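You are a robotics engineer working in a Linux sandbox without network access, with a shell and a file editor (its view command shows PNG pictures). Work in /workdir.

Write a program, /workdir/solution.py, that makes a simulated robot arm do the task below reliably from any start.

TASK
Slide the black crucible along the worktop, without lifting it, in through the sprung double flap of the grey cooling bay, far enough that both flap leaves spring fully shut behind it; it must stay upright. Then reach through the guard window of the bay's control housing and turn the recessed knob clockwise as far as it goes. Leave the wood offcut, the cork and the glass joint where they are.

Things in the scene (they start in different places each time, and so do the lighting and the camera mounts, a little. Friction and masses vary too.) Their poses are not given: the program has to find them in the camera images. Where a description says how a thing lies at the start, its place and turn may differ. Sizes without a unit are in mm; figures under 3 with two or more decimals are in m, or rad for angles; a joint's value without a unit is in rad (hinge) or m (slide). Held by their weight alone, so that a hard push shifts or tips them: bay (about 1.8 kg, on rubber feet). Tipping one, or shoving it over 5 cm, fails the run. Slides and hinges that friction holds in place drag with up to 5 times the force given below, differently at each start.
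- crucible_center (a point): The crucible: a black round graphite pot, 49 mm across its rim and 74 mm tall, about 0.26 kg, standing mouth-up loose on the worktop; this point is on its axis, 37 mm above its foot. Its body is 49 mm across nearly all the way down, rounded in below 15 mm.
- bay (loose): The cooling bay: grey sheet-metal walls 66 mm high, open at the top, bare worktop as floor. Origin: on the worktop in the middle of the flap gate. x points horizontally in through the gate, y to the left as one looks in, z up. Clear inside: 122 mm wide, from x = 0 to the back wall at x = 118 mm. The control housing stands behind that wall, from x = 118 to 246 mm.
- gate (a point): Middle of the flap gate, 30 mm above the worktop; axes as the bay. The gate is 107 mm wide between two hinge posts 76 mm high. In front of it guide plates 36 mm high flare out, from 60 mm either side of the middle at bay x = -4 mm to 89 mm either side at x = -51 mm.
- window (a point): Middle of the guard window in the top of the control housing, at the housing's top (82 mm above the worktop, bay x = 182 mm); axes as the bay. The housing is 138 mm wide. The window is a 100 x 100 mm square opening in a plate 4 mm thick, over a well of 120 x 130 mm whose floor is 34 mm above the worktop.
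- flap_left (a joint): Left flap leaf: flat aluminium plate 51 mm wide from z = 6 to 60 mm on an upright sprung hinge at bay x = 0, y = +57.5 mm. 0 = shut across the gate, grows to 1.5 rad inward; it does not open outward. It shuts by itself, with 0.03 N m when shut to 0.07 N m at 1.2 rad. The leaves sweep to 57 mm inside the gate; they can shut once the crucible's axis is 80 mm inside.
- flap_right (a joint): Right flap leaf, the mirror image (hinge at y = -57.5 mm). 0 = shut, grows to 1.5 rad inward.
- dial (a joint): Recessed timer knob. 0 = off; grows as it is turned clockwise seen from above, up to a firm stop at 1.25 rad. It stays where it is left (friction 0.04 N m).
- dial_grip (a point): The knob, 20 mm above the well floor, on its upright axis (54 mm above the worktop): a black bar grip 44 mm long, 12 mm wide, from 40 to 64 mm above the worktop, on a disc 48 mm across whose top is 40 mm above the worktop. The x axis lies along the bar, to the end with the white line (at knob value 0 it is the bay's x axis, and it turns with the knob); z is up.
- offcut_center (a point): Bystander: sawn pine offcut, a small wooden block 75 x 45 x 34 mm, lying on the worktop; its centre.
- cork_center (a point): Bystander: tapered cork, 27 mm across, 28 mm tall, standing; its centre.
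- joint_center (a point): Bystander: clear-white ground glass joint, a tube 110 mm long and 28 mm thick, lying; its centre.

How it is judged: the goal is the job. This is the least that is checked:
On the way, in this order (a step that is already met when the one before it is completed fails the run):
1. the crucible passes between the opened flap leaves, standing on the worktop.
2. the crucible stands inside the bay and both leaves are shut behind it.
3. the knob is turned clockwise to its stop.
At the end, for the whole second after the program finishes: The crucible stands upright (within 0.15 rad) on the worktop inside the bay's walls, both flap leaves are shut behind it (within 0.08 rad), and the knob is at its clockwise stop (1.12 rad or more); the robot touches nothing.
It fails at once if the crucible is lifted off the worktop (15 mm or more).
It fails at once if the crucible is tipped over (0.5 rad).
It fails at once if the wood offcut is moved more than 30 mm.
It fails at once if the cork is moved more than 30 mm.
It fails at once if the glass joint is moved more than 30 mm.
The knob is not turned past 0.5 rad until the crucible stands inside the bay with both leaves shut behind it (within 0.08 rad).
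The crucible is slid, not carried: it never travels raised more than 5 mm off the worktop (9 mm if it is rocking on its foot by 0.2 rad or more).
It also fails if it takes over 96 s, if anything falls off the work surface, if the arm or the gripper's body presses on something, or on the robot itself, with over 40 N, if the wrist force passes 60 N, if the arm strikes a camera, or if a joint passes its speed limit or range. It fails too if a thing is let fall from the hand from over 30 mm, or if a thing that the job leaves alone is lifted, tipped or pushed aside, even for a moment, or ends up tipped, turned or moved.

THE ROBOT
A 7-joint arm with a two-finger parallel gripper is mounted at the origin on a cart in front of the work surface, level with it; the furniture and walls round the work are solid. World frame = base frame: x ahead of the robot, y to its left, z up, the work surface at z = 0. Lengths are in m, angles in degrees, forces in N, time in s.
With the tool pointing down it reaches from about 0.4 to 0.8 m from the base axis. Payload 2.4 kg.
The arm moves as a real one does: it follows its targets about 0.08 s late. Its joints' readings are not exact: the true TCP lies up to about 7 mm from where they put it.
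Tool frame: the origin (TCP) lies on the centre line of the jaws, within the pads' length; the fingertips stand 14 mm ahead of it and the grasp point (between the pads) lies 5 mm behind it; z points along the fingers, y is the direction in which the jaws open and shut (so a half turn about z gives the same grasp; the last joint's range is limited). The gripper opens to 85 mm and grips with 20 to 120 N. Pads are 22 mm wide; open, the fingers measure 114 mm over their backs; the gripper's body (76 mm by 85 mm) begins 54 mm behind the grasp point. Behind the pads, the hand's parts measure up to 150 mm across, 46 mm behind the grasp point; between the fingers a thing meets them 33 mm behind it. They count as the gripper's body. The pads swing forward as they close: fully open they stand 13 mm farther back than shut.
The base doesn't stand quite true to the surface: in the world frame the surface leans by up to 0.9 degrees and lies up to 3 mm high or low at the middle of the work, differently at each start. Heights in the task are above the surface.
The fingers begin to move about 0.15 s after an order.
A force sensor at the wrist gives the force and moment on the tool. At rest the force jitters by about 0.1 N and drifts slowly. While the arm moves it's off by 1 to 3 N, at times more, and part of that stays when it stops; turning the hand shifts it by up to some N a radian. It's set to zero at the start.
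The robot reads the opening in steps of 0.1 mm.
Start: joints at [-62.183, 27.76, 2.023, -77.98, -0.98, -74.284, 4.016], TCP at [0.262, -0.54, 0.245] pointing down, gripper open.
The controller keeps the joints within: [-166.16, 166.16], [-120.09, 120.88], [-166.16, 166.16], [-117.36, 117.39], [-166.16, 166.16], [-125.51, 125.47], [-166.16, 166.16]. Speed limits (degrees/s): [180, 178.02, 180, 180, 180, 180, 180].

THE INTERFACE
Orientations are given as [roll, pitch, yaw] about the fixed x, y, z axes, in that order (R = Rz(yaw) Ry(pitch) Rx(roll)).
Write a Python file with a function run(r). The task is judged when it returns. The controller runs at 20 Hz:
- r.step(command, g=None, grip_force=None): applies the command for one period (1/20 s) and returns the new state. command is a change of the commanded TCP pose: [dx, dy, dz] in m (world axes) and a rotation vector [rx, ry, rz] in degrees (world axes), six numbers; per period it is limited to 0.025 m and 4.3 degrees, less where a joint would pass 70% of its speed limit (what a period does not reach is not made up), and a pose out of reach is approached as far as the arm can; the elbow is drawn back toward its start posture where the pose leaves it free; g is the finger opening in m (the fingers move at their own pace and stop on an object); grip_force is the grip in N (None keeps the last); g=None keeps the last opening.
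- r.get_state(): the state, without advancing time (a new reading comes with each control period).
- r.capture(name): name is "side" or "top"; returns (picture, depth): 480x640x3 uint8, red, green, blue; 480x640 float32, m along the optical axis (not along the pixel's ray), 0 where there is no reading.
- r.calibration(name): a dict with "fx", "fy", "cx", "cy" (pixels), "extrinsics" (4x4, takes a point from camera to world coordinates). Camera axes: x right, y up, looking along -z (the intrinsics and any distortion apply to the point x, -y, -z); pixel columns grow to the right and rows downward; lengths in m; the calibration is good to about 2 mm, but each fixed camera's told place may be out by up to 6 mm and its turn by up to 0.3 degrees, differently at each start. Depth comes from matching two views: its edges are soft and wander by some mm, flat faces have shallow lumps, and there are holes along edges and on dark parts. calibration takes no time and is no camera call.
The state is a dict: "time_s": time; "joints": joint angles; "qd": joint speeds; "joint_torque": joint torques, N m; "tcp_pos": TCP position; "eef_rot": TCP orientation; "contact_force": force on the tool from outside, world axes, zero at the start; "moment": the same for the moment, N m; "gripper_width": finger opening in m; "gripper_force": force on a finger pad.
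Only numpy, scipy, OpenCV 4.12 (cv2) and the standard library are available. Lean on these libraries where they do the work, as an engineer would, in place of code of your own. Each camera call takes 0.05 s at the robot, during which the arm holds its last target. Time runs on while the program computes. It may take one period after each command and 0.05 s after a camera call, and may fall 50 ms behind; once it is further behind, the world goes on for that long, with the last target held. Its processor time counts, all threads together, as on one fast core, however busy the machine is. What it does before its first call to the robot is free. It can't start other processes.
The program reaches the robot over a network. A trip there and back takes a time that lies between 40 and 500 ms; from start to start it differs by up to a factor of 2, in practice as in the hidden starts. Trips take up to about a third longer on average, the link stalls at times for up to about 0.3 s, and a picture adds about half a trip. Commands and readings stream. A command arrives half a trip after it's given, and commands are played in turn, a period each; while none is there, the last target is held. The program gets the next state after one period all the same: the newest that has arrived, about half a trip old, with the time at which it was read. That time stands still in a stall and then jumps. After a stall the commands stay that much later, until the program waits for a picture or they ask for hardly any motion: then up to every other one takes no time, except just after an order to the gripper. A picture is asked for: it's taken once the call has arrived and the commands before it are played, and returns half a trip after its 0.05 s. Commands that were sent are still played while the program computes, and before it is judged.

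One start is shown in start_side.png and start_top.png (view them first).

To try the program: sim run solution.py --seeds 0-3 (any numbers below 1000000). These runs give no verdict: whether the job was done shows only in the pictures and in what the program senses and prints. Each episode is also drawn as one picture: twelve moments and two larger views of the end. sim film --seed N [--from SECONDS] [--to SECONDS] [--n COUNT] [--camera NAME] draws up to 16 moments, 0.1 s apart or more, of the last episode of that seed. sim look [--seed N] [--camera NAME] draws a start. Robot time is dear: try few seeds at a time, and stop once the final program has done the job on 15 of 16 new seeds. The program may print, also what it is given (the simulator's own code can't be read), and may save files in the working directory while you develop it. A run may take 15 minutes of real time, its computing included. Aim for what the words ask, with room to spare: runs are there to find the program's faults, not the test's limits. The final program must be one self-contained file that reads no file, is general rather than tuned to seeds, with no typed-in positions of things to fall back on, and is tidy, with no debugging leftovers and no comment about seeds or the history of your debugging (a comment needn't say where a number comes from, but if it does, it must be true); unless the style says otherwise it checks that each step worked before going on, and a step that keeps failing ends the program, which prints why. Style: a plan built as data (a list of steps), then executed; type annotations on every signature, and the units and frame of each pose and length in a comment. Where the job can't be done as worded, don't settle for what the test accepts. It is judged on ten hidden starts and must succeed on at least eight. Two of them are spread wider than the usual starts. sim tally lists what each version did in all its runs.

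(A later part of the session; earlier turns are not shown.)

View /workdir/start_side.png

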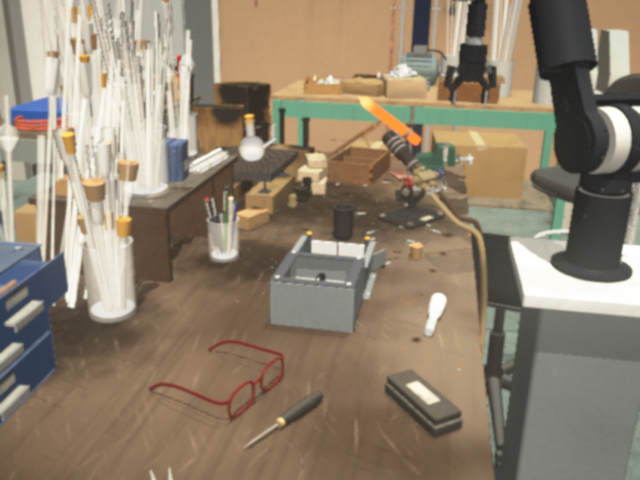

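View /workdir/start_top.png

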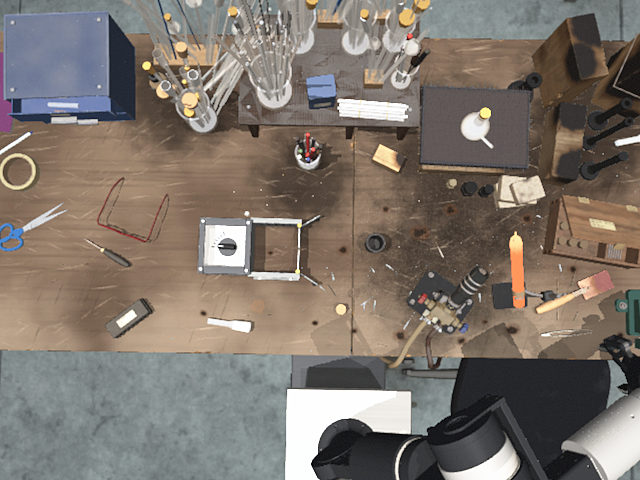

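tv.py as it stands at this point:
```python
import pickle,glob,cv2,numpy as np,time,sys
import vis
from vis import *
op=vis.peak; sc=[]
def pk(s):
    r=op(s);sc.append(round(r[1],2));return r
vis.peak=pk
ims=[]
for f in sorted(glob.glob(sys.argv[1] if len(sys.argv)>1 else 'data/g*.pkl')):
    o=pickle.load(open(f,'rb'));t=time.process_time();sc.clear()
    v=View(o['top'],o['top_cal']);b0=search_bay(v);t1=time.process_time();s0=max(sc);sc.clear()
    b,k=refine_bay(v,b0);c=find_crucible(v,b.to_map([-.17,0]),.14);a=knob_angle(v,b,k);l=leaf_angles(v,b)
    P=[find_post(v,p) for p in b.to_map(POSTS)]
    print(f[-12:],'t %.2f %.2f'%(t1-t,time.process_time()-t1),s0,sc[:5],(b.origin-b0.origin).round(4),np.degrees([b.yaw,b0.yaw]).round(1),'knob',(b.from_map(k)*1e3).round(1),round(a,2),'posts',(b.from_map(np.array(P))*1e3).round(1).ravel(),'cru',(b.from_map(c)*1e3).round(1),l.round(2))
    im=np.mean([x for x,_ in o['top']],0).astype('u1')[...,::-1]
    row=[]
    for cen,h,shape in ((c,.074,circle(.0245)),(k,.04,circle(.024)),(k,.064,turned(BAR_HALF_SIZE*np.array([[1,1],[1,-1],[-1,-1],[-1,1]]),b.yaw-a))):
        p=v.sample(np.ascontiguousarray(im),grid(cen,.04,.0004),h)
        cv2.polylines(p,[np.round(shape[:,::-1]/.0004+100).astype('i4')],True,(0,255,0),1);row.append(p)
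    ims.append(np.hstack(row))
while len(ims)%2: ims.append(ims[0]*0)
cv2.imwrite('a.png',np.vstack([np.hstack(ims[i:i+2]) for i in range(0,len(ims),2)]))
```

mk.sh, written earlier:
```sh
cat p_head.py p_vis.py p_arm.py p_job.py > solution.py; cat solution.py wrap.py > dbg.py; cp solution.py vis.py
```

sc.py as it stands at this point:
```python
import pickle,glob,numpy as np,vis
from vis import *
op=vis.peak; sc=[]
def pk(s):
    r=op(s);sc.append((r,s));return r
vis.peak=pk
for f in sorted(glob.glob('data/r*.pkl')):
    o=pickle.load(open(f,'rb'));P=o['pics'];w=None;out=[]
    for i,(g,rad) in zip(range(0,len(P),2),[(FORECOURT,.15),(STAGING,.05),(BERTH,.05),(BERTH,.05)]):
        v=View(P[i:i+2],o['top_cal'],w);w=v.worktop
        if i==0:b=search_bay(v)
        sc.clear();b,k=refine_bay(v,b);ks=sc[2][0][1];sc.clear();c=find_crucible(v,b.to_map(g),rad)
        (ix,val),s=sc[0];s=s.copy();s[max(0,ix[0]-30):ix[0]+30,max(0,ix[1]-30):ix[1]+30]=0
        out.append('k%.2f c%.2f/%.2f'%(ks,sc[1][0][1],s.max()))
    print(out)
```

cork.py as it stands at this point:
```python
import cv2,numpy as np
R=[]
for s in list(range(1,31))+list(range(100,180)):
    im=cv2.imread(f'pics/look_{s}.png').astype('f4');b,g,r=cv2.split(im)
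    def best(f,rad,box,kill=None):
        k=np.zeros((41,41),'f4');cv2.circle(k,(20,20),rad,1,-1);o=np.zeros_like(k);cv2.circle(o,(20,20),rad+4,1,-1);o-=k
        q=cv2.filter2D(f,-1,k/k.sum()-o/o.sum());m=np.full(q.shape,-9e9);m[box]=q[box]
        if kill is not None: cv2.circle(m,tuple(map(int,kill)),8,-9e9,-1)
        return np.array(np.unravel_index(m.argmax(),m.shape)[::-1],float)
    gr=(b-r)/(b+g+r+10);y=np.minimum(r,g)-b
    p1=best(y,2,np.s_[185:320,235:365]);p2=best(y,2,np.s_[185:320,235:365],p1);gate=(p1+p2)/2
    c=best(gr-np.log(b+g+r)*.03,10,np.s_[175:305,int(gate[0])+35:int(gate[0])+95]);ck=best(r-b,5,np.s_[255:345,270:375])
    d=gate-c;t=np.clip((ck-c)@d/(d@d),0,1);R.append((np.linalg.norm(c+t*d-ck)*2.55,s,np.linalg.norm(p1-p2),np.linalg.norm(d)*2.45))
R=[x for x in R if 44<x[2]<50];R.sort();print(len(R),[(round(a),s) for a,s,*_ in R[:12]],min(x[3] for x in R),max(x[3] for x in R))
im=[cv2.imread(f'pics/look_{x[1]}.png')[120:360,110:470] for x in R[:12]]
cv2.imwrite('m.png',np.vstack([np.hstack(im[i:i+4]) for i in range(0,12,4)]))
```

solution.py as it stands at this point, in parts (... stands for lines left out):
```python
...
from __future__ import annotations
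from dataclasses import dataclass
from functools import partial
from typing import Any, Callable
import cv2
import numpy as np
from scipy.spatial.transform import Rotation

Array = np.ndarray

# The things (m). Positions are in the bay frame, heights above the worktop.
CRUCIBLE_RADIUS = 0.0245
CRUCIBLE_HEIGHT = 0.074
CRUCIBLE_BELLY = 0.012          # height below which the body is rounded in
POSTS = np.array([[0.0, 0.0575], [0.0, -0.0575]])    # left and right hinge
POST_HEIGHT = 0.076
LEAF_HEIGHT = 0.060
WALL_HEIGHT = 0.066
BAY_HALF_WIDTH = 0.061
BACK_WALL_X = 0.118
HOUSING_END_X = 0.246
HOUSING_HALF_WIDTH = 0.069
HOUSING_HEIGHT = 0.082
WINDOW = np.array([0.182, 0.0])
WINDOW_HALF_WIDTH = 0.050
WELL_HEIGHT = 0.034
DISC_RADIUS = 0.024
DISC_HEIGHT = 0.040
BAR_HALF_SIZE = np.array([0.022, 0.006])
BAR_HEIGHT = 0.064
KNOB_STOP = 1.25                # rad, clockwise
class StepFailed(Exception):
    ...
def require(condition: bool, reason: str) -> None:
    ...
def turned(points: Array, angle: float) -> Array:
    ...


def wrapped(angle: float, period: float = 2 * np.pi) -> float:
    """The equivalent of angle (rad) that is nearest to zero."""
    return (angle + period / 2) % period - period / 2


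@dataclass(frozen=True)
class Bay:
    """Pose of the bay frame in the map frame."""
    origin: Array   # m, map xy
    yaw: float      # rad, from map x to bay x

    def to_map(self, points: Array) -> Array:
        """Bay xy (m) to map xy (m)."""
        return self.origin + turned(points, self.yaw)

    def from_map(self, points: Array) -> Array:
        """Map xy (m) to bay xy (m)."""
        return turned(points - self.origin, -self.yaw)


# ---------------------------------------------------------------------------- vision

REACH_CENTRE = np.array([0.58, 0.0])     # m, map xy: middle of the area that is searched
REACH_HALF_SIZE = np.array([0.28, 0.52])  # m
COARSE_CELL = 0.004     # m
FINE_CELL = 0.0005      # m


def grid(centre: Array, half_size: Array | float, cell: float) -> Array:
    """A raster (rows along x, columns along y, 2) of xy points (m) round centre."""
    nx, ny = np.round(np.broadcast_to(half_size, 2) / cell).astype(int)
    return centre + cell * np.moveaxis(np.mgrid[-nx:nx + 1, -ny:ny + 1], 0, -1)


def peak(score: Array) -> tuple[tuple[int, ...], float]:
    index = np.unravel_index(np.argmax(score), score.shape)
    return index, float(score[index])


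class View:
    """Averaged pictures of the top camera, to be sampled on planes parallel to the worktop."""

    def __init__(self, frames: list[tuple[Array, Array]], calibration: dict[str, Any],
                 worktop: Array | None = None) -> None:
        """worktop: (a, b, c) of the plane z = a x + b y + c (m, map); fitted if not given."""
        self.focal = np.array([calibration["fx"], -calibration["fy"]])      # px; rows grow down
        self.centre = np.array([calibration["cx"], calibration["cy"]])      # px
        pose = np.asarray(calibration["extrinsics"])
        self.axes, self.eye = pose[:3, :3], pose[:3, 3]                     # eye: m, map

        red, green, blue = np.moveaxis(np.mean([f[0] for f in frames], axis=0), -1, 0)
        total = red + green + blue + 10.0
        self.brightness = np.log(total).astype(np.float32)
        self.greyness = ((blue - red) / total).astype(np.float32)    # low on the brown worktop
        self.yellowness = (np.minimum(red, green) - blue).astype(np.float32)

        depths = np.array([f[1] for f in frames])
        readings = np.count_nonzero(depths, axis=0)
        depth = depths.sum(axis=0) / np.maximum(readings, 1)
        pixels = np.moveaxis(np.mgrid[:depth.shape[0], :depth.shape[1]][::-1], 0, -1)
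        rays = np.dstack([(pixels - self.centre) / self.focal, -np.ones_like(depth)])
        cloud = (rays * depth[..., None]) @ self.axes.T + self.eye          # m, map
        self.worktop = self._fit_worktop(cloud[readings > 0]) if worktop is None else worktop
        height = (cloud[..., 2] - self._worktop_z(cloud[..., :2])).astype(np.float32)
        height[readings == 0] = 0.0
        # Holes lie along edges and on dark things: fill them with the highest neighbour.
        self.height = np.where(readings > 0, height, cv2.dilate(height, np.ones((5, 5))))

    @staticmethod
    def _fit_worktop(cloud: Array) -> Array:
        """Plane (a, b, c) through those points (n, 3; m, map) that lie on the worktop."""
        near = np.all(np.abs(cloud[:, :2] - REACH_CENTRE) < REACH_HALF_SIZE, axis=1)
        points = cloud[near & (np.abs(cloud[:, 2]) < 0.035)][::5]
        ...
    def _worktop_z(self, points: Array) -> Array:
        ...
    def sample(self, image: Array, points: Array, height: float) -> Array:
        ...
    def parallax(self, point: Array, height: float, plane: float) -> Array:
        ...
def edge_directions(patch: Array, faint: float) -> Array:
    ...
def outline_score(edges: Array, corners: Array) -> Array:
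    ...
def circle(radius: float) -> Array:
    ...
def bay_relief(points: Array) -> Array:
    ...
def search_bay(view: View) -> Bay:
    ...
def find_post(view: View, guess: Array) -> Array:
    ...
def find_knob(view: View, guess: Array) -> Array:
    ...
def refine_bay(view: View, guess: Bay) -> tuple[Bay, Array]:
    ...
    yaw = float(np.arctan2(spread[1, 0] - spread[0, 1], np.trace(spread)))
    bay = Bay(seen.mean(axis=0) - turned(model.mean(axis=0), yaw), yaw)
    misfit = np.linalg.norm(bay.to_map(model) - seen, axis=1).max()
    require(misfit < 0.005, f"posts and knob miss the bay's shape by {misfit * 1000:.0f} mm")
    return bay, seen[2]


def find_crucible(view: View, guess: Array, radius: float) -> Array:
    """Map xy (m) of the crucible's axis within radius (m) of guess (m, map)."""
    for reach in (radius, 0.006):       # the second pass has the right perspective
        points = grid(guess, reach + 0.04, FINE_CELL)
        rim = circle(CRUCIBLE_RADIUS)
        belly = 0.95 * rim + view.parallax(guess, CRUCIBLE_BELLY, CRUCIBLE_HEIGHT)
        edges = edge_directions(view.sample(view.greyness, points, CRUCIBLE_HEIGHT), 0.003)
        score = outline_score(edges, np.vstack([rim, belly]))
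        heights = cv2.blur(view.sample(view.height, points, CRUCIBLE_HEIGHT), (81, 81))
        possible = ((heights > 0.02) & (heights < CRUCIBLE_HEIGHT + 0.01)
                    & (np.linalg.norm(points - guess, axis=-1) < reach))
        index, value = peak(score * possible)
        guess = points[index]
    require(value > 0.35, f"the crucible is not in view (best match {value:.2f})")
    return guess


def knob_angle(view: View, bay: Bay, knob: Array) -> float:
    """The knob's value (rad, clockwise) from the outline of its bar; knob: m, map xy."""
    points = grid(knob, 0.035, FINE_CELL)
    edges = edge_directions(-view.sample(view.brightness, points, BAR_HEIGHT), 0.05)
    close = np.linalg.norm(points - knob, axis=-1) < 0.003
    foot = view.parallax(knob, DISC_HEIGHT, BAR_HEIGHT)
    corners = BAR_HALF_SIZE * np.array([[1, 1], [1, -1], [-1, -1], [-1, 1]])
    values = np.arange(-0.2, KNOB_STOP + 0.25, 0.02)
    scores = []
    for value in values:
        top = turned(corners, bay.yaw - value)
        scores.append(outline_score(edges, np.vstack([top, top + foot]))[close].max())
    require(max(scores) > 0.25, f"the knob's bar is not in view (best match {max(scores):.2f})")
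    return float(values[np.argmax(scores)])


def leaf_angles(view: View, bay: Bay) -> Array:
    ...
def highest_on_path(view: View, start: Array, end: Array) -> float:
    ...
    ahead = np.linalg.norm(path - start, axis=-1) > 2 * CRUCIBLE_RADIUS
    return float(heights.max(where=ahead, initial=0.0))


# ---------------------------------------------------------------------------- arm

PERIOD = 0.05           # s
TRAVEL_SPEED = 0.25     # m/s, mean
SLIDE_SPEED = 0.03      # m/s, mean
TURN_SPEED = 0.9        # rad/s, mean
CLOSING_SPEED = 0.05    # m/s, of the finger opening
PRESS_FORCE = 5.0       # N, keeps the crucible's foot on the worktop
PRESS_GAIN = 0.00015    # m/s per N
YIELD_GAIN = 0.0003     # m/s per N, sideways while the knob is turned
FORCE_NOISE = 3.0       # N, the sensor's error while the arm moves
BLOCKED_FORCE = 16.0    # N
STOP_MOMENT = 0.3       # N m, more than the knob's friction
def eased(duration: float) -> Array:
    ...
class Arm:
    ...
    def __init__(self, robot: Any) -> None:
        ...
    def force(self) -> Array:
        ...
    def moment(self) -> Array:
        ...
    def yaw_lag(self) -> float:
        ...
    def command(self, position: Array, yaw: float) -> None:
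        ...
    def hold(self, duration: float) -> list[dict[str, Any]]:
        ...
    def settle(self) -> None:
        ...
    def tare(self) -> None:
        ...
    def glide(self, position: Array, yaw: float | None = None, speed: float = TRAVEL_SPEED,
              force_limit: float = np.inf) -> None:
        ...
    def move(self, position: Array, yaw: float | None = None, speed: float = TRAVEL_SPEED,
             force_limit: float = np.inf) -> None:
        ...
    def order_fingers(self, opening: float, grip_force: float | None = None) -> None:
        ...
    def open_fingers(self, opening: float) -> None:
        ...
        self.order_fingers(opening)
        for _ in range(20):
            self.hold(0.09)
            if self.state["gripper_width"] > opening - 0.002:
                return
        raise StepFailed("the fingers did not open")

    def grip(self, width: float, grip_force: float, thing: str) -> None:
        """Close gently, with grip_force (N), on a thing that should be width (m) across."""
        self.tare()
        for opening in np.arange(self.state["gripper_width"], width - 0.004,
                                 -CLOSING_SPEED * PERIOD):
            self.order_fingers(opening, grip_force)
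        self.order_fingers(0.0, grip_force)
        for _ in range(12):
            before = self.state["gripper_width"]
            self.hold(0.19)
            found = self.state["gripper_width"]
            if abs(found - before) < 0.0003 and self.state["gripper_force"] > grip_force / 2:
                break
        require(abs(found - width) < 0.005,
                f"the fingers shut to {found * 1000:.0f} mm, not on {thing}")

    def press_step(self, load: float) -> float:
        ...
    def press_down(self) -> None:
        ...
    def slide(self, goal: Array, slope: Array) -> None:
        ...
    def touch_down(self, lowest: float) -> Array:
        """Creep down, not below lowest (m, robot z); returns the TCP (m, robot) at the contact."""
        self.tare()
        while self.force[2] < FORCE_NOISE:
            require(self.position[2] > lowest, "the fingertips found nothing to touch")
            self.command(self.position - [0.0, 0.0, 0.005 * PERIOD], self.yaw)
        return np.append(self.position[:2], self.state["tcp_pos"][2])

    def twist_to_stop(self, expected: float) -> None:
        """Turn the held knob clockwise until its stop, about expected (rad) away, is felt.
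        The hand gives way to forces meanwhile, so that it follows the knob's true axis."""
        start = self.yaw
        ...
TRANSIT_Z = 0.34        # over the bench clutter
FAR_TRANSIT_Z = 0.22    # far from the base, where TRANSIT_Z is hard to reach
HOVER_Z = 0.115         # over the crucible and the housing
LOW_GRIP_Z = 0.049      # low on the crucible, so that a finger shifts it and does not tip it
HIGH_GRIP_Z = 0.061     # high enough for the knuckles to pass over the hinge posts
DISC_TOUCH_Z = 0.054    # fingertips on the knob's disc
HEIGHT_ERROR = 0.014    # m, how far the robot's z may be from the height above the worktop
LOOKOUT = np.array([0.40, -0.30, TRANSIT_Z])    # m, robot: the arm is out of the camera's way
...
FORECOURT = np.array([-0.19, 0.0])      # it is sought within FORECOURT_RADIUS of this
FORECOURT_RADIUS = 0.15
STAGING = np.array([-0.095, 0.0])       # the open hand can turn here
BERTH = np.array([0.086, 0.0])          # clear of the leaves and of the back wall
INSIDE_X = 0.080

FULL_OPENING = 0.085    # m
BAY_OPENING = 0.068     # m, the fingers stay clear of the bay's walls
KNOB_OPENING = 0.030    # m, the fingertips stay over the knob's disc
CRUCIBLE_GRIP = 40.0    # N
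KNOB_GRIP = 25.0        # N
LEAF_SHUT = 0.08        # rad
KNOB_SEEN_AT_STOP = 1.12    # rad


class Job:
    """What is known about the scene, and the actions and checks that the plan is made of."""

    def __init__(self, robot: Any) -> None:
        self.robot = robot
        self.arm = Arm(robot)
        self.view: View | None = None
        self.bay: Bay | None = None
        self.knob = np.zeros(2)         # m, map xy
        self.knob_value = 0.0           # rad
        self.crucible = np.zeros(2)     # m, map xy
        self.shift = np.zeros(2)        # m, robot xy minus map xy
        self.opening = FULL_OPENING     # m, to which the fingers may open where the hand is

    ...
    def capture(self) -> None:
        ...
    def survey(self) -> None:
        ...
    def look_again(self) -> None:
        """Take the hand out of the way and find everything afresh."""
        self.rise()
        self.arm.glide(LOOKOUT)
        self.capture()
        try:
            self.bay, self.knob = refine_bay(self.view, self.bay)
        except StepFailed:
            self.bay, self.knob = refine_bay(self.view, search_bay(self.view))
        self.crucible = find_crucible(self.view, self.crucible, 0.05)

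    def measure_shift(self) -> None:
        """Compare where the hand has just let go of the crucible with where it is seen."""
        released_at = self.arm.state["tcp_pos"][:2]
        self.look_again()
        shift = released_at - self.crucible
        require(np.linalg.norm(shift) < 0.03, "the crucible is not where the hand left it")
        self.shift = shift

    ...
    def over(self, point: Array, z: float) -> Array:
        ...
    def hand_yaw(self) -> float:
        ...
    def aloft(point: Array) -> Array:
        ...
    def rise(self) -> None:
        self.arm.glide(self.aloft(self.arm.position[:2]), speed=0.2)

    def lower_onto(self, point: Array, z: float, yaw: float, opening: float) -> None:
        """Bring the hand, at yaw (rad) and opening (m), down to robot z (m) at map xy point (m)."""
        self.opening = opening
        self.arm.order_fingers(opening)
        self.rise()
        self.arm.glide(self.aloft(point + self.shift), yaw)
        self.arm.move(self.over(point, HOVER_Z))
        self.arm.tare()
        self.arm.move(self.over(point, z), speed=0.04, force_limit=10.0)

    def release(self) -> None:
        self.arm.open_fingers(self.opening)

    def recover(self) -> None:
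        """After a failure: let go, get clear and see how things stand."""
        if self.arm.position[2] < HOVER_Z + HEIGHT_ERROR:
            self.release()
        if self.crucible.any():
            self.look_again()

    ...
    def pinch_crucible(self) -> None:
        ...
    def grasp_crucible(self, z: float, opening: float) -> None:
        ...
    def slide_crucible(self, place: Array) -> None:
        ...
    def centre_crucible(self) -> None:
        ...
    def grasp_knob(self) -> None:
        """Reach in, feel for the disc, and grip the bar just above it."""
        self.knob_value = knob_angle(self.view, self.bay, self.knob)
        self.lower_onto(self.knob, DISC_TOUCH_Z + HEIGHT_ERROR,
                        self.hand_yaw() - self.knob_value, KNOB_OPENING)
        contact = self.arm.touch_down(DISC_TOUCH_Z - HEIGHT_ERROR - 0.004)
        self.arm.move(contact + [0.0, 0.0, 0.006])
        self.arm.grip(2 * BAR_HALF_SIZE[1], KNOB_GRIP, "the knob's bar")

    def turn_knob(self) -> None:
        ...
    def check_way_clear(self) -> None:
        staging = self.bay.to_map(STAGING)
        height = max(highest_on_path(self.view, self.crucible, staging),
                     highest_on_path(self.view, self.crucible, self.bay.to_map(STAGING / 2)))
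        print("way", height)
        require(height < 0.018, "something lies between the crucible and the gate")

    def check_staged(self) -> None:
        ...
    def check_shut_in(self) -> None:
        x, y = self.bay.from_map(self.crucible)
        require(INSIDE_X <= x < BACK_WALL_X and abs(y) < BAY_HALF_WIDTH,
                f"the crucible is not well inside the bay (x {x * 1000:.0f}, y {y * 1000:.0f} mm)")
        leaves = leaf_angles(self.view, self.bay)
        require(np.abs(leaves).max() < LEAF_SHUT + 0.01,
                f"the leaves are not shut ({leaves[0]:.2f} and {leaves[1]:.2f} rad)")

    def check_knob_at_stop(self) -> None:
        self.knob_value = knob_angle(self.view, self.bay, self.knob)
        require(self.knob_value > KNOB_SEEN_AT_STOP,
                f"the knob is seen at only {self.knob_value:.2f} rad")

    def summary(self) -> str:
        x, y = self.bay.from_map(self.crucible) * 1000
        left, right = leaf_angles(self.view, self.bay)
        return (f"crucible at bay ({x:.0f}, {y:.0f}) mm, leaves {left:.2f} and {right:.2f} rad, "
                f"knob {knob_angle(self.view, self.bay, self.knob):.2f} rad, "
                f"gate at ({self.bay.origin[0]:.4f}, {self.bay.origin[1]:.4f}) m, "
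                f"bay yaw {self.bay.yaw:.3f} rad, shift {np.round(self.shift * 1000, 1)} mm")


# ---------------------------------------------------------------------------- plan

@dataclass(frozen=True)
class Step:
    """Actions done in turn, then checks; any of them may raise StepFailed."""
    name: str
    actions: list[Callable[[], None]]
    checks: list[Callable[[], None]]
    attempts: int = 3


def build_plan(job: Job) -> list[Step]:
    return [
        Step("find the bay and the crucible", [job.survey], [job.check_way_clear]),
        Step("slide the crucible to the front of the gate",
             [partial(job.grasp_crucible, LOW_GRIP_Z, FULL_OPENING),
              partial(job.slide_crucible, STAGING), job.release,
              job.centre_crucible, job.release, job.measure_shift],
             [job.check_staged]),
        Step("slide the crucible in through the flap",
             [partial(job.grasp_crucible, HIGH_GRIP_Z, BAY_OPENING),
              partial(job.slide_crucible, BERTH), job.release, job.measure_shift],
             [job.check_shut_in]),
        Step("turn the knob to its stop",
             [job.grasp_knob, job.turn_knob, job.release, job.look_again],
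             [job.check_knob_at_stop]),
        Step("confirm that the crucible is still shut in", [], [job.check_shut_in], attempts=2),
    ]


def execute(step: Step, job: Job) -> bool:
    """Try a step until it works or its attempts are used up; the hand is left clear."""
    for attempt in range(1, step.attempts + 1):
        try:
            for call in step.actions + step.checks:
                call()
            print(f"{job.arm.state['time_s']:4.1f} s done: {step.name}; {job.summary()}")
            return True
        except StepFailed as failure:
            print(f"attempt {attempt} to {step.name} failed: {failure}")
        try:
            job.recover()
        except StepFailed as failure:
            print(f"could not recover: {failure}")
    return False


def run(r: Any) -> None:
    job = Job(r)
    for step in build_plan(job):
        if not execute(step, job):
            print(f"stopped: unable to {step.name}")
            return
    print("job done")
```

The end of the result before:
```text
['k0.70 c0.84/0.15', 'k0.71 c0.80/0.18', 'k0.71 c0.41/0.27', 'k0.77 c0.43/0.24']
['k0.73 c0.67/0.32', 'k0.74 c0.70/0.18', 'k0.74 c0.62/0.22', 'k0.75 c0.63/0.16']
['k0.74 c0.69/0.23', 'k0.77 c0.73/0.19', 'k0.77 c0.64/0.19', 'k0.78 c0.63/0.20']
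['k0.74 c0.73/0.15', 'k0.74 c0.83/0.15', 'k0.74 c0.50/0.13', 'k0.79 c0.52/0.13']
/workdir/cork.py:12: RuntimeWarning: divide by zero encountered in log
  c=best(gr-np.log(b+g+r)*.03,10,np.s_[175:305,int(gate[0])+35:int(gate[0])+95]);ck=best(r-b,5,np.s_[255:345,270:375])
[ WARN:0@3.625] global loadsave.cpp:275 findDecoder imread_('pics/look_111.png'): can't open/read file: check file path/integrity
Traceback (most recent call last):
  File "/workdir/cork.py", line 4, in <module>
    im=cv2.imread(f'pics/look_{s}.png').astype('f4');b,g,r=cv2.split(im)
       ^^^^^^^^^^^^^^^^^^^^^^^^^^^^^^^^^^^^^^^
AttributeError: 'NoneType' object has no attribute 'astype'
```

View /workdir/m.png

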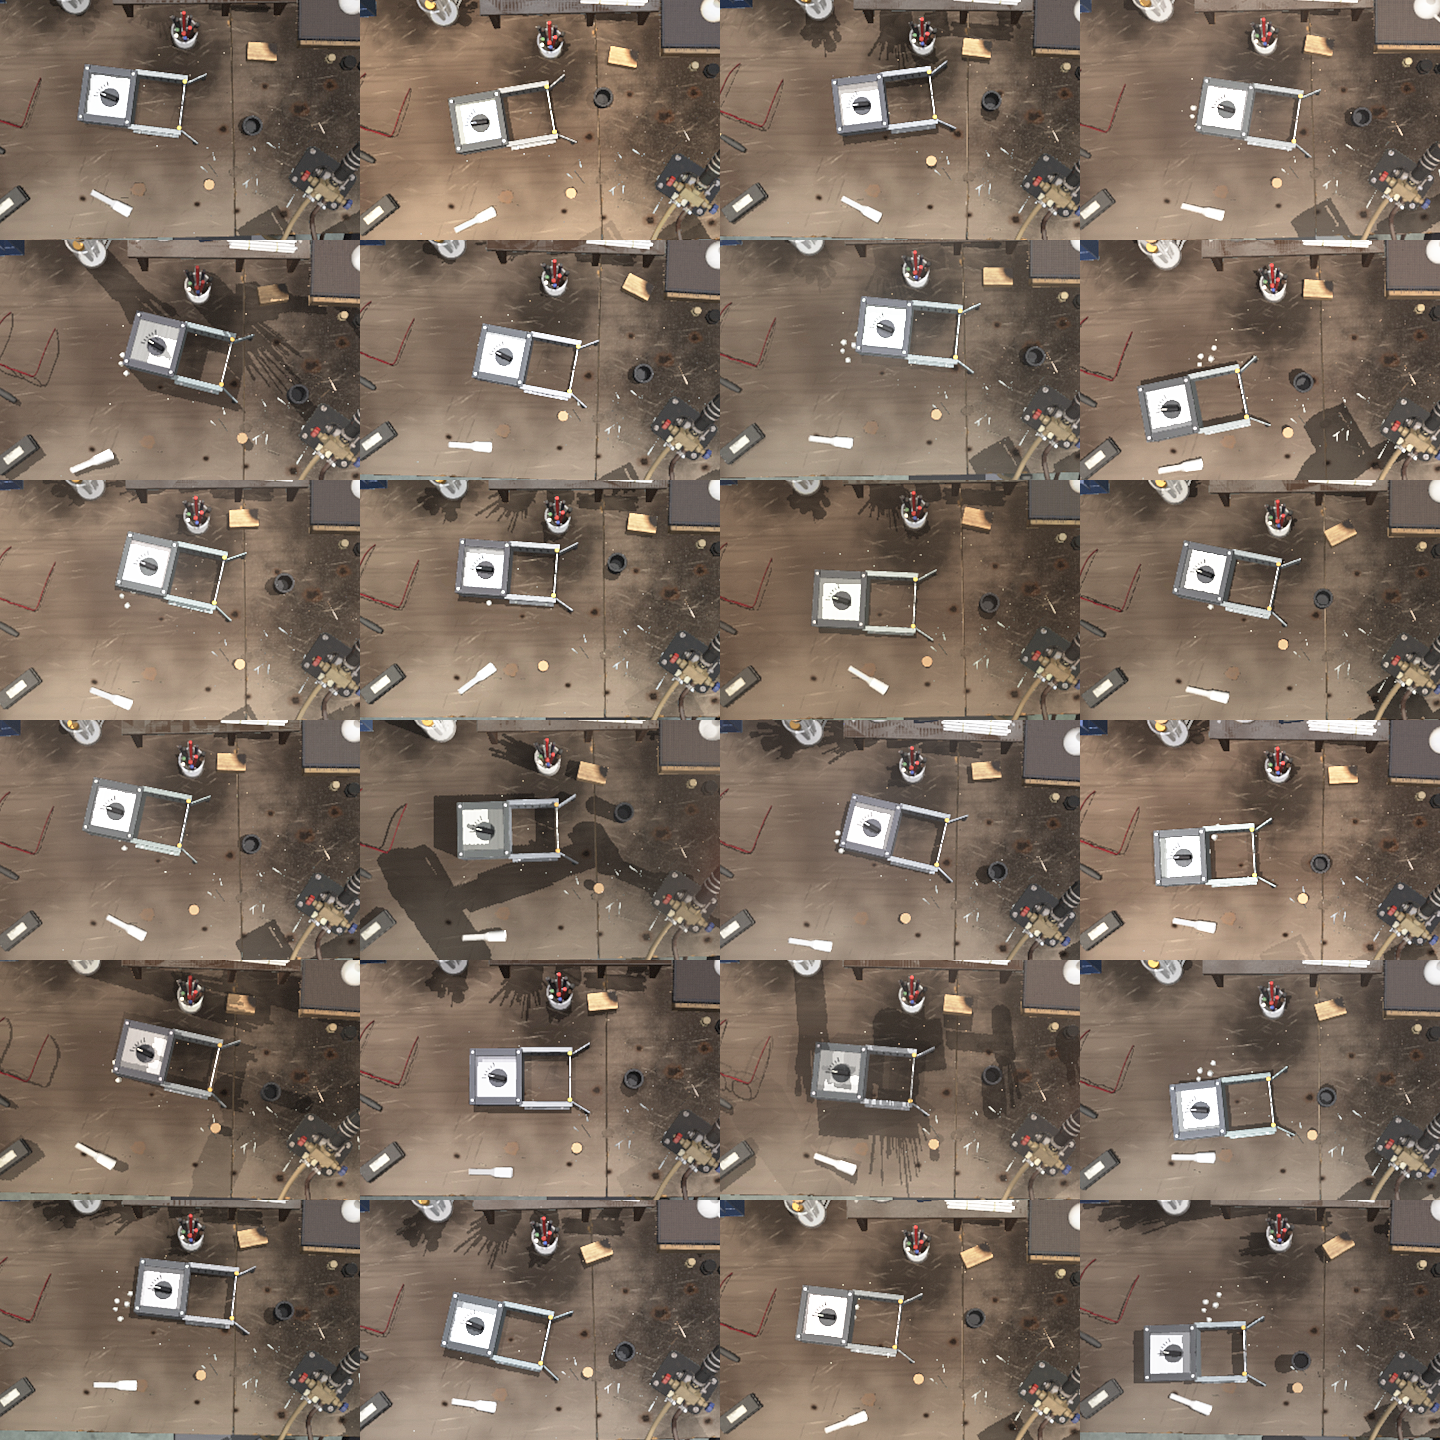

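```bash
cd /workdir; ls pics/look_1??.png | wc -l; sim look --seed 111 --camera top
cat > rim.py <<'E'
import pickle,glob,numpy as np
from vis import *
for f in sorted(glob.glob('data/r*.pkl')):
    o=pickle.load(open(f,'rb'));P=o['pics'];w=None
    for i,(g,rad) in zip(range(0,len(P),2),[(FORECOURT,.15),(STAGING,.05),(BERTH,.05)]):
        v=View(P[i:i+2],o['top_cal'],w);w=v.worktop
        if i==0:b=search_bay(v)
        b,k=refine_bay(v,b);c=find_crucible(v,b.to_map(g),rad)
        pts=grid(c,.06,FINE_CELL);e=edge_directions(-v.sample(v.brightness,pts,.074),.03);out=[]
        for r in (.017,.018,.019,.020,.021):
            ix,val=peak(outline_score(e,circle(r)));out.append('%.2f'%val+str(((pts[ix]-c)*1e3).round(1)))
        print(*out)
E
python3 rim.py
sed -i "s|^    im=cv2.imread(f'pics/look_{s}.png').astype|    if cv2.haveImageReader(f'pics/look_{s}.png')==False: continue\n&|; s/np.log(b+g+r)/np.log(b+g+r+10)/" cork.py; python3 cork.py 2>&1 | grep -v WARN
```

View /workdir/m.png

```text
11
picture: /workdir/pics/look_111.png
0.61[-1.  -0.5] 0.76[-1.  0.] 0.74[-0.5  0. ] 0.62[-0.5  0.5] 0.46[-4.5  1.5]
0.60[-2. -1.] 0.72[-2.  -0.5] 0.71[-1.5  0. ] 0.57[-1.   0.5] 0.33[-5.5  1.5]
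0.60[-2. -2.] 0.64[-2.  -2.5] 0.60[-1.5 -2. ] 0.44[ -8.  -10.5] 0.42[ -8. -10.]
0.78[0. 2.] 0.80[0.  1.5] 0.73[0.  1.5] 0.46[-38.5 -16.5] 0.38[-4.5 10.5]
0.78[-1.   1.5] 0.79[-1.   1.5] 0.72[-0.5  1. ] 0.54[0.5 0.5] 0.45[ 2.5 -0.5]
0.79[-2.  1.] 0.81[-1.5  1. ] 0.73[-1.5  1. ] 0.46[-1.5  1. ] 0.41[ 34. -27.]
0.79[-2.   1.5] 0.81[-2.  1.] 0.77[-2.   0.5] 0.67[-2.  0.] 0.56[-2.  -2.5]
0.70[-1.5  1. ] 0.71[-1.  1.] 0.64[-0.5  0.5] 0.56[ 1.5 -1. ] 0.51[-4. -2.]
0.69[-2.5 -0.5] 0.69[-2.  0.] 0.61[-1.5  0. ] 0.43[-1.5  0. ] 0.40[-6. -6.]
0.75[-1.5  1. ] 0.82[-1.5  1. ] 0.79[-1.5  0.5] 0.66[-2.  0.] 0.64[-3. -3.]
0.61[-1.5 -0.5] 0.70[-2.  -0.5] 0.70[-2.  -0.5] 0.62[-3. -1.] 0.62[-4. -4.]
0.70[-1. -1.] 0.76[-1. -1.] 0.73[-0.5 -1. ] 0.59[-0.5 -1. ] 0.56[ -3. -10.]
42 [(55, 100), (66, 28), (66, 109), (69, 30), (94, 26), (95, 22), (109, 1), (112, 2), (116, 102), (119, 14), (124, 12), (129, 103)] 122.84862890972778 196.09567977138101
```

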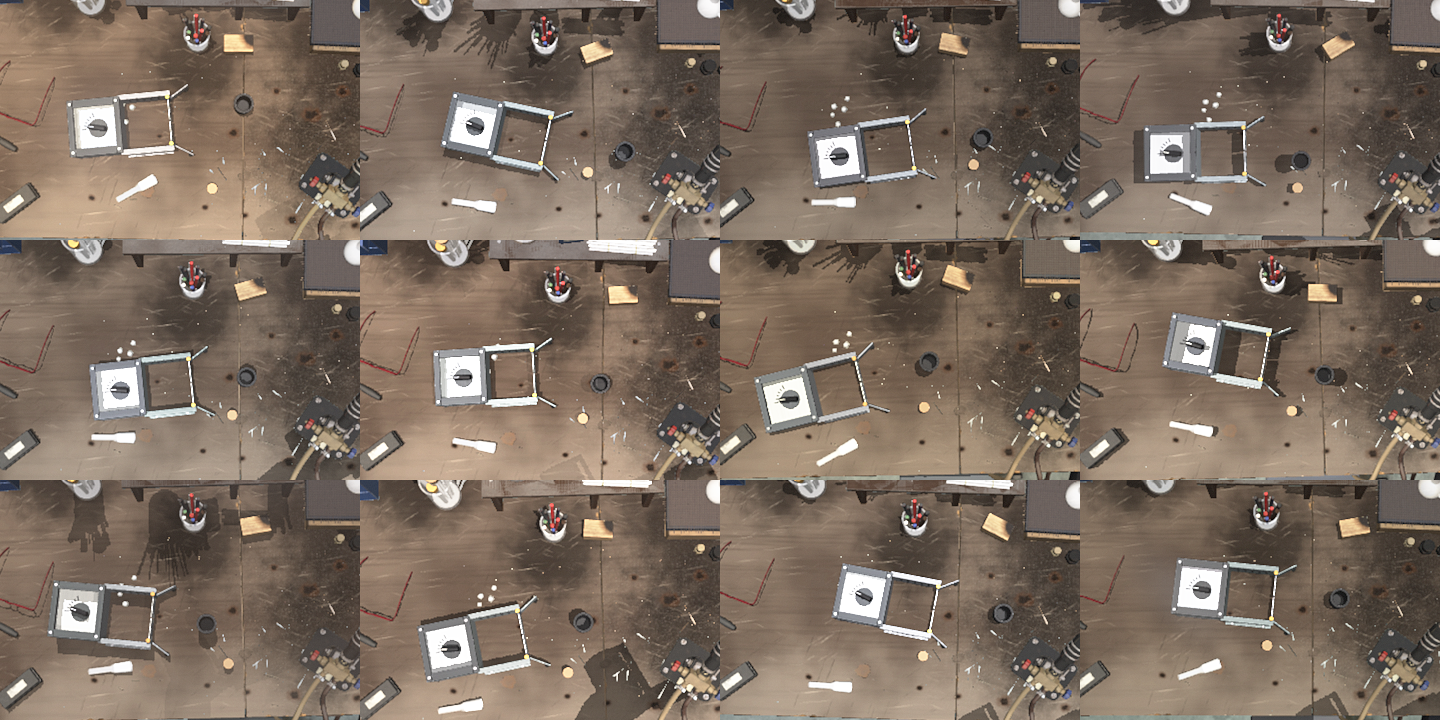

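```bash
cd /workdir; python3 - <<'E'
def sub(f,*pairs):
    s=open(f).read()
    for a,b in pairs:
        assert s.count(a)==1,(f,a); s=s.replace(a,b)
    open(f,'w').write(s)
sub('p_head.py',("CRUCIBLE_HEIGHT = 0.074\n","CRUCIBLE_BORE_RADIUS = 0.018\nCRUCIBLE_HEIGHT = 0.074\n"))
s=open('p_vis.py').read();i=s.index('def find_crucible');j=s.index('def knob_angle')
s=s[:i]+'''def find_crucible(view: View, guess: Array, radius: float) -> Array:
    """Map xy (m) of the crucible's axis within radius (m) of guess (m, map): a grey shape on the
    brown worktop, dark inside its rim, that stands up in the height map."""
    rim = circle(CRUCIBLE_RADIUS)
    for reach in (radius, 0.006):       # the second pass has the right perspective
        points = grid(guess, reach + 0.04, FINE_CELL)
        grey, bright, height = (view.sample(image, points, CRUCIBLE_HEIGHT)
                                for image in (view.greyness, view.brightness, view.height))
        belly = 0.95 * rim + view.parallax(guess, CRUCIBLE_BELLY, CRUCIBLE_HEIGHT)
        score = (outline_score(edge_directions(grey, 0.003), np.vstack([rim, belly]))
                 + outline_score(edge_directions(-bright, 0.03), circle(CRUCIBLE_BORE_RADIUS))) / 2
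        height = cv2.blur(height, (81, 81))
        possible = ((height > 0.02) & (height < CRUCIBLE_HEIGHT + 0.01)
                    & (np.linalg.norm(points - guess, axis=-1) < reach))
        index, value = peak(score * possible)
        guess = points[index]
    require(value > 0.35, f"the crucible is not in view (best match {value:.2f})")
    return guess


'''+s[j:]
open('p_vis.py','w').write(s)
sub('p_arm.py',("TRAVEL_SPEED = 0.25 ","TRAVEL_SPEED = 0.3  "),
("""    def grip(self, width: float, grip_force: float, thing: str) -> None:
        \"\"\"Close gently, with grip_force (N), on a thing that should be width (m) across.\"\"\"
""","""    def grip(self, width: float, grip_force: float, thing: str) -> None:
        \"\"\"Close gently, with grip_force (N), on a thing that is about width (m) across.\"\"\"
"""),
("abs(found - width) < 0.005,","abs(found - width) < 0.003 + 0.15 * width,"),
("""        self.tare()
        while self.force[2] < FORCE_NOISE:
            require(self.position[2] > lowest, "the fingertips found nothing to touch")
            self.command(self.position - [0.0, 0.0, 0.005 * PERIOD], self.yaw)
""","""        self.tare()
        rest_lag = self.state["tcp_pos"][2] - self.position[2]
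        deadline = self.state["time_s"] + 10.0
        while self.force[2] < FORCE_NOISE:
            require(self.position[2] > lowest and self.state["time_s"] < deadline,
                    "the fingertips found nothing to touch")
            # Running only so far ahead of the readings bounds the force, even in a stall.
            lead = self.state["tcp_pos"][2] - self.position[2] - rest_lag
            drop = 0.005 * PERIOD if lead < 0.002 else 0.0
            self.command(self.position - [0.0, 0.0, drop], self.yaw)
"""))
sub('p_job.py',
("LEAF_SHUT = 0.08        # rad\nKNOB_SEEN_AT_STOP = 1.12    # rad\n","LEAF_SHUT = 0.08        # rad\nKNOB_AT_STOP = 1.12     # rad\nTIME_LIMIT = 96.0       # s\n"),
("""        self.knob = np.zeros(2)         # m, map xy
        self.knob_value = 0.0           # rad
        self.crucible = np.zeros(2)     # m, map xy
        self.shift = np.zeros(2)        # m, robot xy minus map xy
        self.opening = FULL_OPENING     # m, to which the fingers may open where the hand is
""","""        self.knob: Array | None = None          # m, map xy
        self.crucible: Array | None = None      # m, map xy
        self.knob_value = 0.0                   # rad
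        self.shift = np.zeros(2)                # m, robot xy minus map xy
        self.opening = FULL_OPENING             # m, how far the fingers may open where they are
"""),
("""        self.rise()
        self.arm.glide(LOOKOUT)
        self.capture()
        try:
            self.bay, self.knob = refine_bay(self.view, self.bay)
        except StepFailed:
            self.bay, self.knob = refine_bay(self.view, search_bay(self.view))
        self.crucible = find_crucible(self.view, self.crucible, 0.05)
""","""        self.rise()
        self.arm.glide(LOOKOUT)
        self.capture()
        try:
            self.bay, self.knob = refine_bay(self.view, self.bay)
        except StepFailed:
            self.bay, self.knob = refine_bay(self.view, search_bay(self.view))
        try:
            self.crucible = find_crucible(self.view, self.crucible, 0.05)
        except StepFailed:
            self.crucible = find_crucible(self.view, self.bay.to_map(FORECOURT), FORECOURT_RADIUS)
"""),
("""        self.arm.glide(self.aloft(self.arm.position[:2]), speed=0.2)
""","""        aloft = self.aloft(self.arm.position[:2])
        if self.arm.position[2] < aloft[2] - 0.001:
            self.arm.glide(aloft, speed=0.25)
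"""),
("if self.crucible.any():","if self.crucible is not None:"),
("""        staging = self.bay.to_map(STAGING)
        height = max(highest_on_path(self.view, self.crucible, staging),
                     highest_on_path(self.view, self.crucible, self.bay.to_map(STAGING / 2)))
        print("way", height)
        require(height < 0.018, "something lies between the crucible and the gate")
""","""        height = max(highest_on_path(self.view, self.crucible, self.bay.to_map(place))
                     for place in (STAGING, STAGING / 2))
        require(height < 0.015, "something lies between the crucible and the gate")
"""),
("np.abs(leaves).max() < LEAF_SHUT + 0.01","leaves.max() < LEAF_SHUT"),
("self.knob_value > KNOB_SEEN_AT_STOP","self.knob_value > KNOB_AT_STOP"),
)
s=open('p_job.py').read();i=s.index('    def summary');j=s.index('# ---------------------------------------------------------------------------- plan')
s=s[:i]+'''    def summary(self) -> str:
        x, y = self.bay.from_map(self.crucible) * 1000
        gate_x, gate_y = self.bay.origin * 1000
        left, right = leaf_angles(self.view, self.bay)
        return (f"gate at map ({gate_x:.0f}, {gate_y:.0f}) mm, crucible at bay ({x:.0f}, {y:.0f}) "
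                f"mm, leaves {left:.2f} and {right:.2f} rad, knob {self.knob_value:.2f} rad")


'''+s[j:]
i=s.index('@dataclass(frozen=True)\nclass Step')
s=s[:i]+'''@dataclass(frozen=True)
class Step:
    """Actions done in turn, then checks; any of them may raise StepFailed."""
    name: str
    actions: list[Callable[[], None]]
    checks: list[Callable[[], None]]
    duration: float     # s, a generous estimate for one attempt
    attempts: int = 3


def build_plan(job: Job) -> list[Step]:
    return [
        Step("find the bay and the crucible",
             actions=[job.survey, job.read_knob],
             checks=[job.check_way_clear], duration=4.0),
        Step("slide the crucible to the front of the gate",
             actions=[partial(job.grasp_crucible, LOW_GRIP_Z, FULL_OPENING),
                      partial(job.slide_crucible, STAGING), job.release,
                      job.centre_crucible, job.release, job.measure_shift],
             checks=[job.check_staged], duration=25.0),
        Step("slide the crucible in through the flap",
             actions=[partial(job.grasp_crucible, HIGH_GRIP_Z, BAY_OPENING),
                      partial(job.slide_crucible, BERTH), job.release, job.measure_shift],
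             checks=[job.check_shut_in], duration=22.0),
        Step("turn the knob to its stop",
             actions=[job.read_knob, job.grasp_knob, job.turn_knob, job.release,
                      job.look_again, job.read_knob],
             checks=[job.check_knob_at_stop], duration=25.0),
        Step("confirm that the crucible is still shut in",
             actions=[], checks=[job.check_shut_in], duration=2.0),
    ]


def execute(step: Step, job: Job) -> bool:
    """Try a step until it works or attempts or time run out; the hand is left clear."""
    for attempt in range(1, step.attempts + 1):
        try:
            for call in step.actions + step.checks:
                call()
        except StepFailed as failure:
            print(f"attempt {attempt} to {step.name} failed: {failure}")
        else:
            print(f"{job.arm.state['time_s']:4.1f} s, {step.name}: {job.summary()}")
            return True
        try:
            job.recover()
        except StepFailed as failure:
            print(f"could not recover: {failure}")
        if job.arm.state["time_s"] + step.duration > TIME_LIMIT:
            print("no time for another attempt")
            break
    return False


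def run(r: Any) -> None:
    job = Job(r)
    for step in build_plan(job):
        if not execute(step, job):
            print(f"stopped: unable to {step.name}")
            return
    print("job done")
'''
open('p_job.py','w').write(s)
sub('p_job.py',
('''        """Reach in, feel for the disc, and grip the bar just above it."""
        self.knob_value = knob_angle(self.view, self.bay, self.knob)
''','''        """Reach in, feel for the disc, and grip the bar just above it."""
'''),
('''    def check_knob_at_stop(self) -> None:
        self.knob_value = knob_angle(self.view, self.bay, self.knob)
''','''    def check_knob_at_stop(self) -> None:
'''),
('''    def measure_shift(self)''','''    def read_knob(self) -> None:
        self.knob_value = knob_angle(self.view, self.bay, self.knob)

    def measure_shift(self)'''))
E
sh mk.sh; python3 sc.py; python3 tv.py; awk 'length>100' solution.py; sim run solution.py --seeds 200-203
```

```text
['k0.70 c0.80/0.18', 'k0.71 c0.72/0.17', 'k0.71 c0.50/0.21', 'k0.77 c0.49/0.23']
['k0.73 c0.72/0.20', 'k0.74 c0.73/0.19', 'k0.74 c0.69/0.23', 'k0.75 c0.71/0.23']
['k0.74 c0.72/0.19', 'k0.77 c0.71/0.14', 'k0.77 c0.64/0.17', 'k0.78 c0.64/0.18']
['k0.74 c0.76/0.16', 'k0.74 c0.75/0.12', 'k0.74 c0.62/0.13', 'k0.79 c0.62/0.14']
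14083.32.pkl t 1.23 0.95 0.87 [78.49, 79.25, 0.74, 0.69, 0.67] [-0.0019 -0.0013] [92.3 92. ] knob [182.3  -0.3] 0.22 posts [ -0.6  57.3   0.2 -57. ] cru [-193.3   -6.1] [-0.02  0.02]
14083.80.pkl t 1.22 0.94 0.89 [83.38, 84.09, 0.75, 0.75, 0.74] [-0.0042 -0.0019] [102.9 104. ] knob [181.7   0.2] 0.16 posts [  0.4  56.9  -0.1 -57.1] cru [-175.6   -6.4] [0. 0.]
14085.83.pkl t 1.15 0.92 0.9 [74.53, 75.66, 0.7, 0.77, 0.8] [-0.0016  0.0029] [75.9 76. ] knob [181.6  -0. ] 0.14 posts [  0.2  57.    0.2 -57.1] cru [-138.6   33.1] [0.02 0.02]
14088.10.pkl t 1.14 0.92 0.89 [74.72, 78.07, 0.71, 0.77, 0.8] [ 0.0021 -0.0031] [78.2 76. ] knob [1.815e+02 1.000e-01] 0.06 posts [  0.5  57.2   0.1 -57.3] cru [-155.2   17.4] [0.02 0.02]
seed 200: ran (64.63 s, 1.65 s of it while the program computed)
  peaks (forces smoothed over 0.04 s; joint_speed as a share of its limit): {'wrist_N': 11.94, 'joint_speed': 0.35}
  printed:
     0.7 s, find the bay and the crucible: gate at map (485, 98) mm, crucible at bay (-159, 3) mm, leaves -0.02 and -0.02 rad, knob 0.02 rad
    22.2 s, slide the crucible to the front of the gate: gate at map (485, 98) mm, crucible at bay (-105, 0) mm, leaves -0.02 and -0.02 rad, knob 0.02 rad
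    40.8 s, slide the crucible in through the flap: gate at map (485, 98) mm, crucible at bay (87, -1) mm, leaves -0.02 and -0.02 rad, knob 0.02 rad
    62.9 s, turn the knob to its stop: gate at map (485, 98) mm, crucible at bay (87, -1) mm, leaves 0.00 and -0.02 rad, knob 1.24 rad
    62.9 s, confirm that the crucible is still shut in: gate at map (485, 98) mm, crucible at bay (87, -1) mm, leaves 0.00 and -0.02 rad, knob 1.24 rad
    job done
seed 201: ran (63.29 s, 1.61 s of it while the program computed)
  peaks (forces smoothed over 0.04 s; joint_speed as a share of its limit): {'wrist_N': 12.32, 'joint_speed': 0.37}
  printed:
     0.6 s, find the bay and the crucible: gate at map (580, 78) mm, crucible at bay (-148, 1) mm, leaves 0.02 and 0.00 rad, knob 0.28 rad
    22.5 s, slide the crucible to the front of the gate: gate at map (580, 78) mm, crucible at bay (-96, 0) mm, leaves 0.02 and 0.00 rad, knob 0.28 rad
    40.4 s, slide the crucible in through the flap: gate at map (580, 78) mm, crucible at bay (87, -1) mm, leaves 0.02 and 0.00 rad, knob 0.28 rad
    61.6 s, turn the knob to its stop: gate at map (580, 78) mm, crucible at bay (87, -1) mm, leaves 0.02 and 0.00 rad, knob 1.24 rad
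    61.6 s, confirm that the crucible is still shut in: gate at map (580, 78) mm, crucible at bay (87, -1) mm, leaves 0.02 and 0.00 rad, knob 1.24 rad
    job done
seed 202: ran (65.56 s, 1.53 s of it while the program computed)
  peaks (forces smoothed over 0.04 s; joint_speed as a share of its limit): {'wrist_N': 11.18, 'joint_speed': 0.36}
  printed:
     0.7 s, find the bay and the crucible: gate at map (566, 48) mm, crucible at bay (-178, -5) mm, leaves 0.00 and 0.00 rad, knob 0.06 rad
    22.8 s, slide the crucible to the front of the gate: gate at map (566, 48) mm, crucible at bay (-103, -3) mm, leaves 0.00 and 0.00 rad, knob 0.06 rad
    41.8 s, slide the crucible in through the flap: gate at map (566, 48) mm, crucible at bay (87, -2) mm, leaves 0.00 and 0.00 rad, knob 0.06 rad
    63.9 s, turn the knob to its stop: gate at map (566, 48) mm, crucible at bay (88, -2) mm, leaves 0.00 and 0.00 rad, knob 1.26 rad
    63.9 s, confirm that the crucible is still shut in: gate at map (566, 48) mm, crucible at bay (88, -2) mm, leaves 0.00 and 0.00 rad, knob 1.26 rad
    job done
seed 203: ran (66.14 s, 1.6 s of it while the program computed)
  peaks (forces smoothed over 0.04 s; joint_speed as a share of its limit): {'wrist_N': 14.19, 'joint_speed': 0.36}
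  printed:
     0.8 s, find the bay and the crucible: gate at map (549, 43) mm, crucible at bay (-177, 28) mm, leaves 0.00 and 0.02 rad, knob 0.22 rad
    23.9 s, slide the crucible to the front of the gate: gate at map (549, 43) mm, crucible at bay (-94, 0) mm, leaves 0.00 and 0.02 rad, knob 0.22 rad
    43.0 s, slide the crucible in through the flap: gate at map (549, 43) mm, crucible at bay (87, -0) mm, leaves 0.00 and 0.02 rad, knob 0.22 rad
    64.4 s, turn the knob to its stop: gate at map (549, 43) mm, crucible at bay (87, -1) mm, leaves 0.00 and 0.02 rad, knob 1.20 rad
    64.4 s, confirm that the crucible is still shut in: gate at map (549, 43) mm, crucible at bay (87, -1) mm, leaves 0.00 and 0.02 rad, knob 1.20 rad
    job done
seed 200 drawn, picture: /workdir/pics/film_12_200.png
seed 201 drawn, picture: /workdir/pics/film_12_201.png
seed 202 drawn, picture: /workdir/pics/film_12_202.png
seed 203 drawn, picture: /workdir/pics/film_12_203.png
4 run
```

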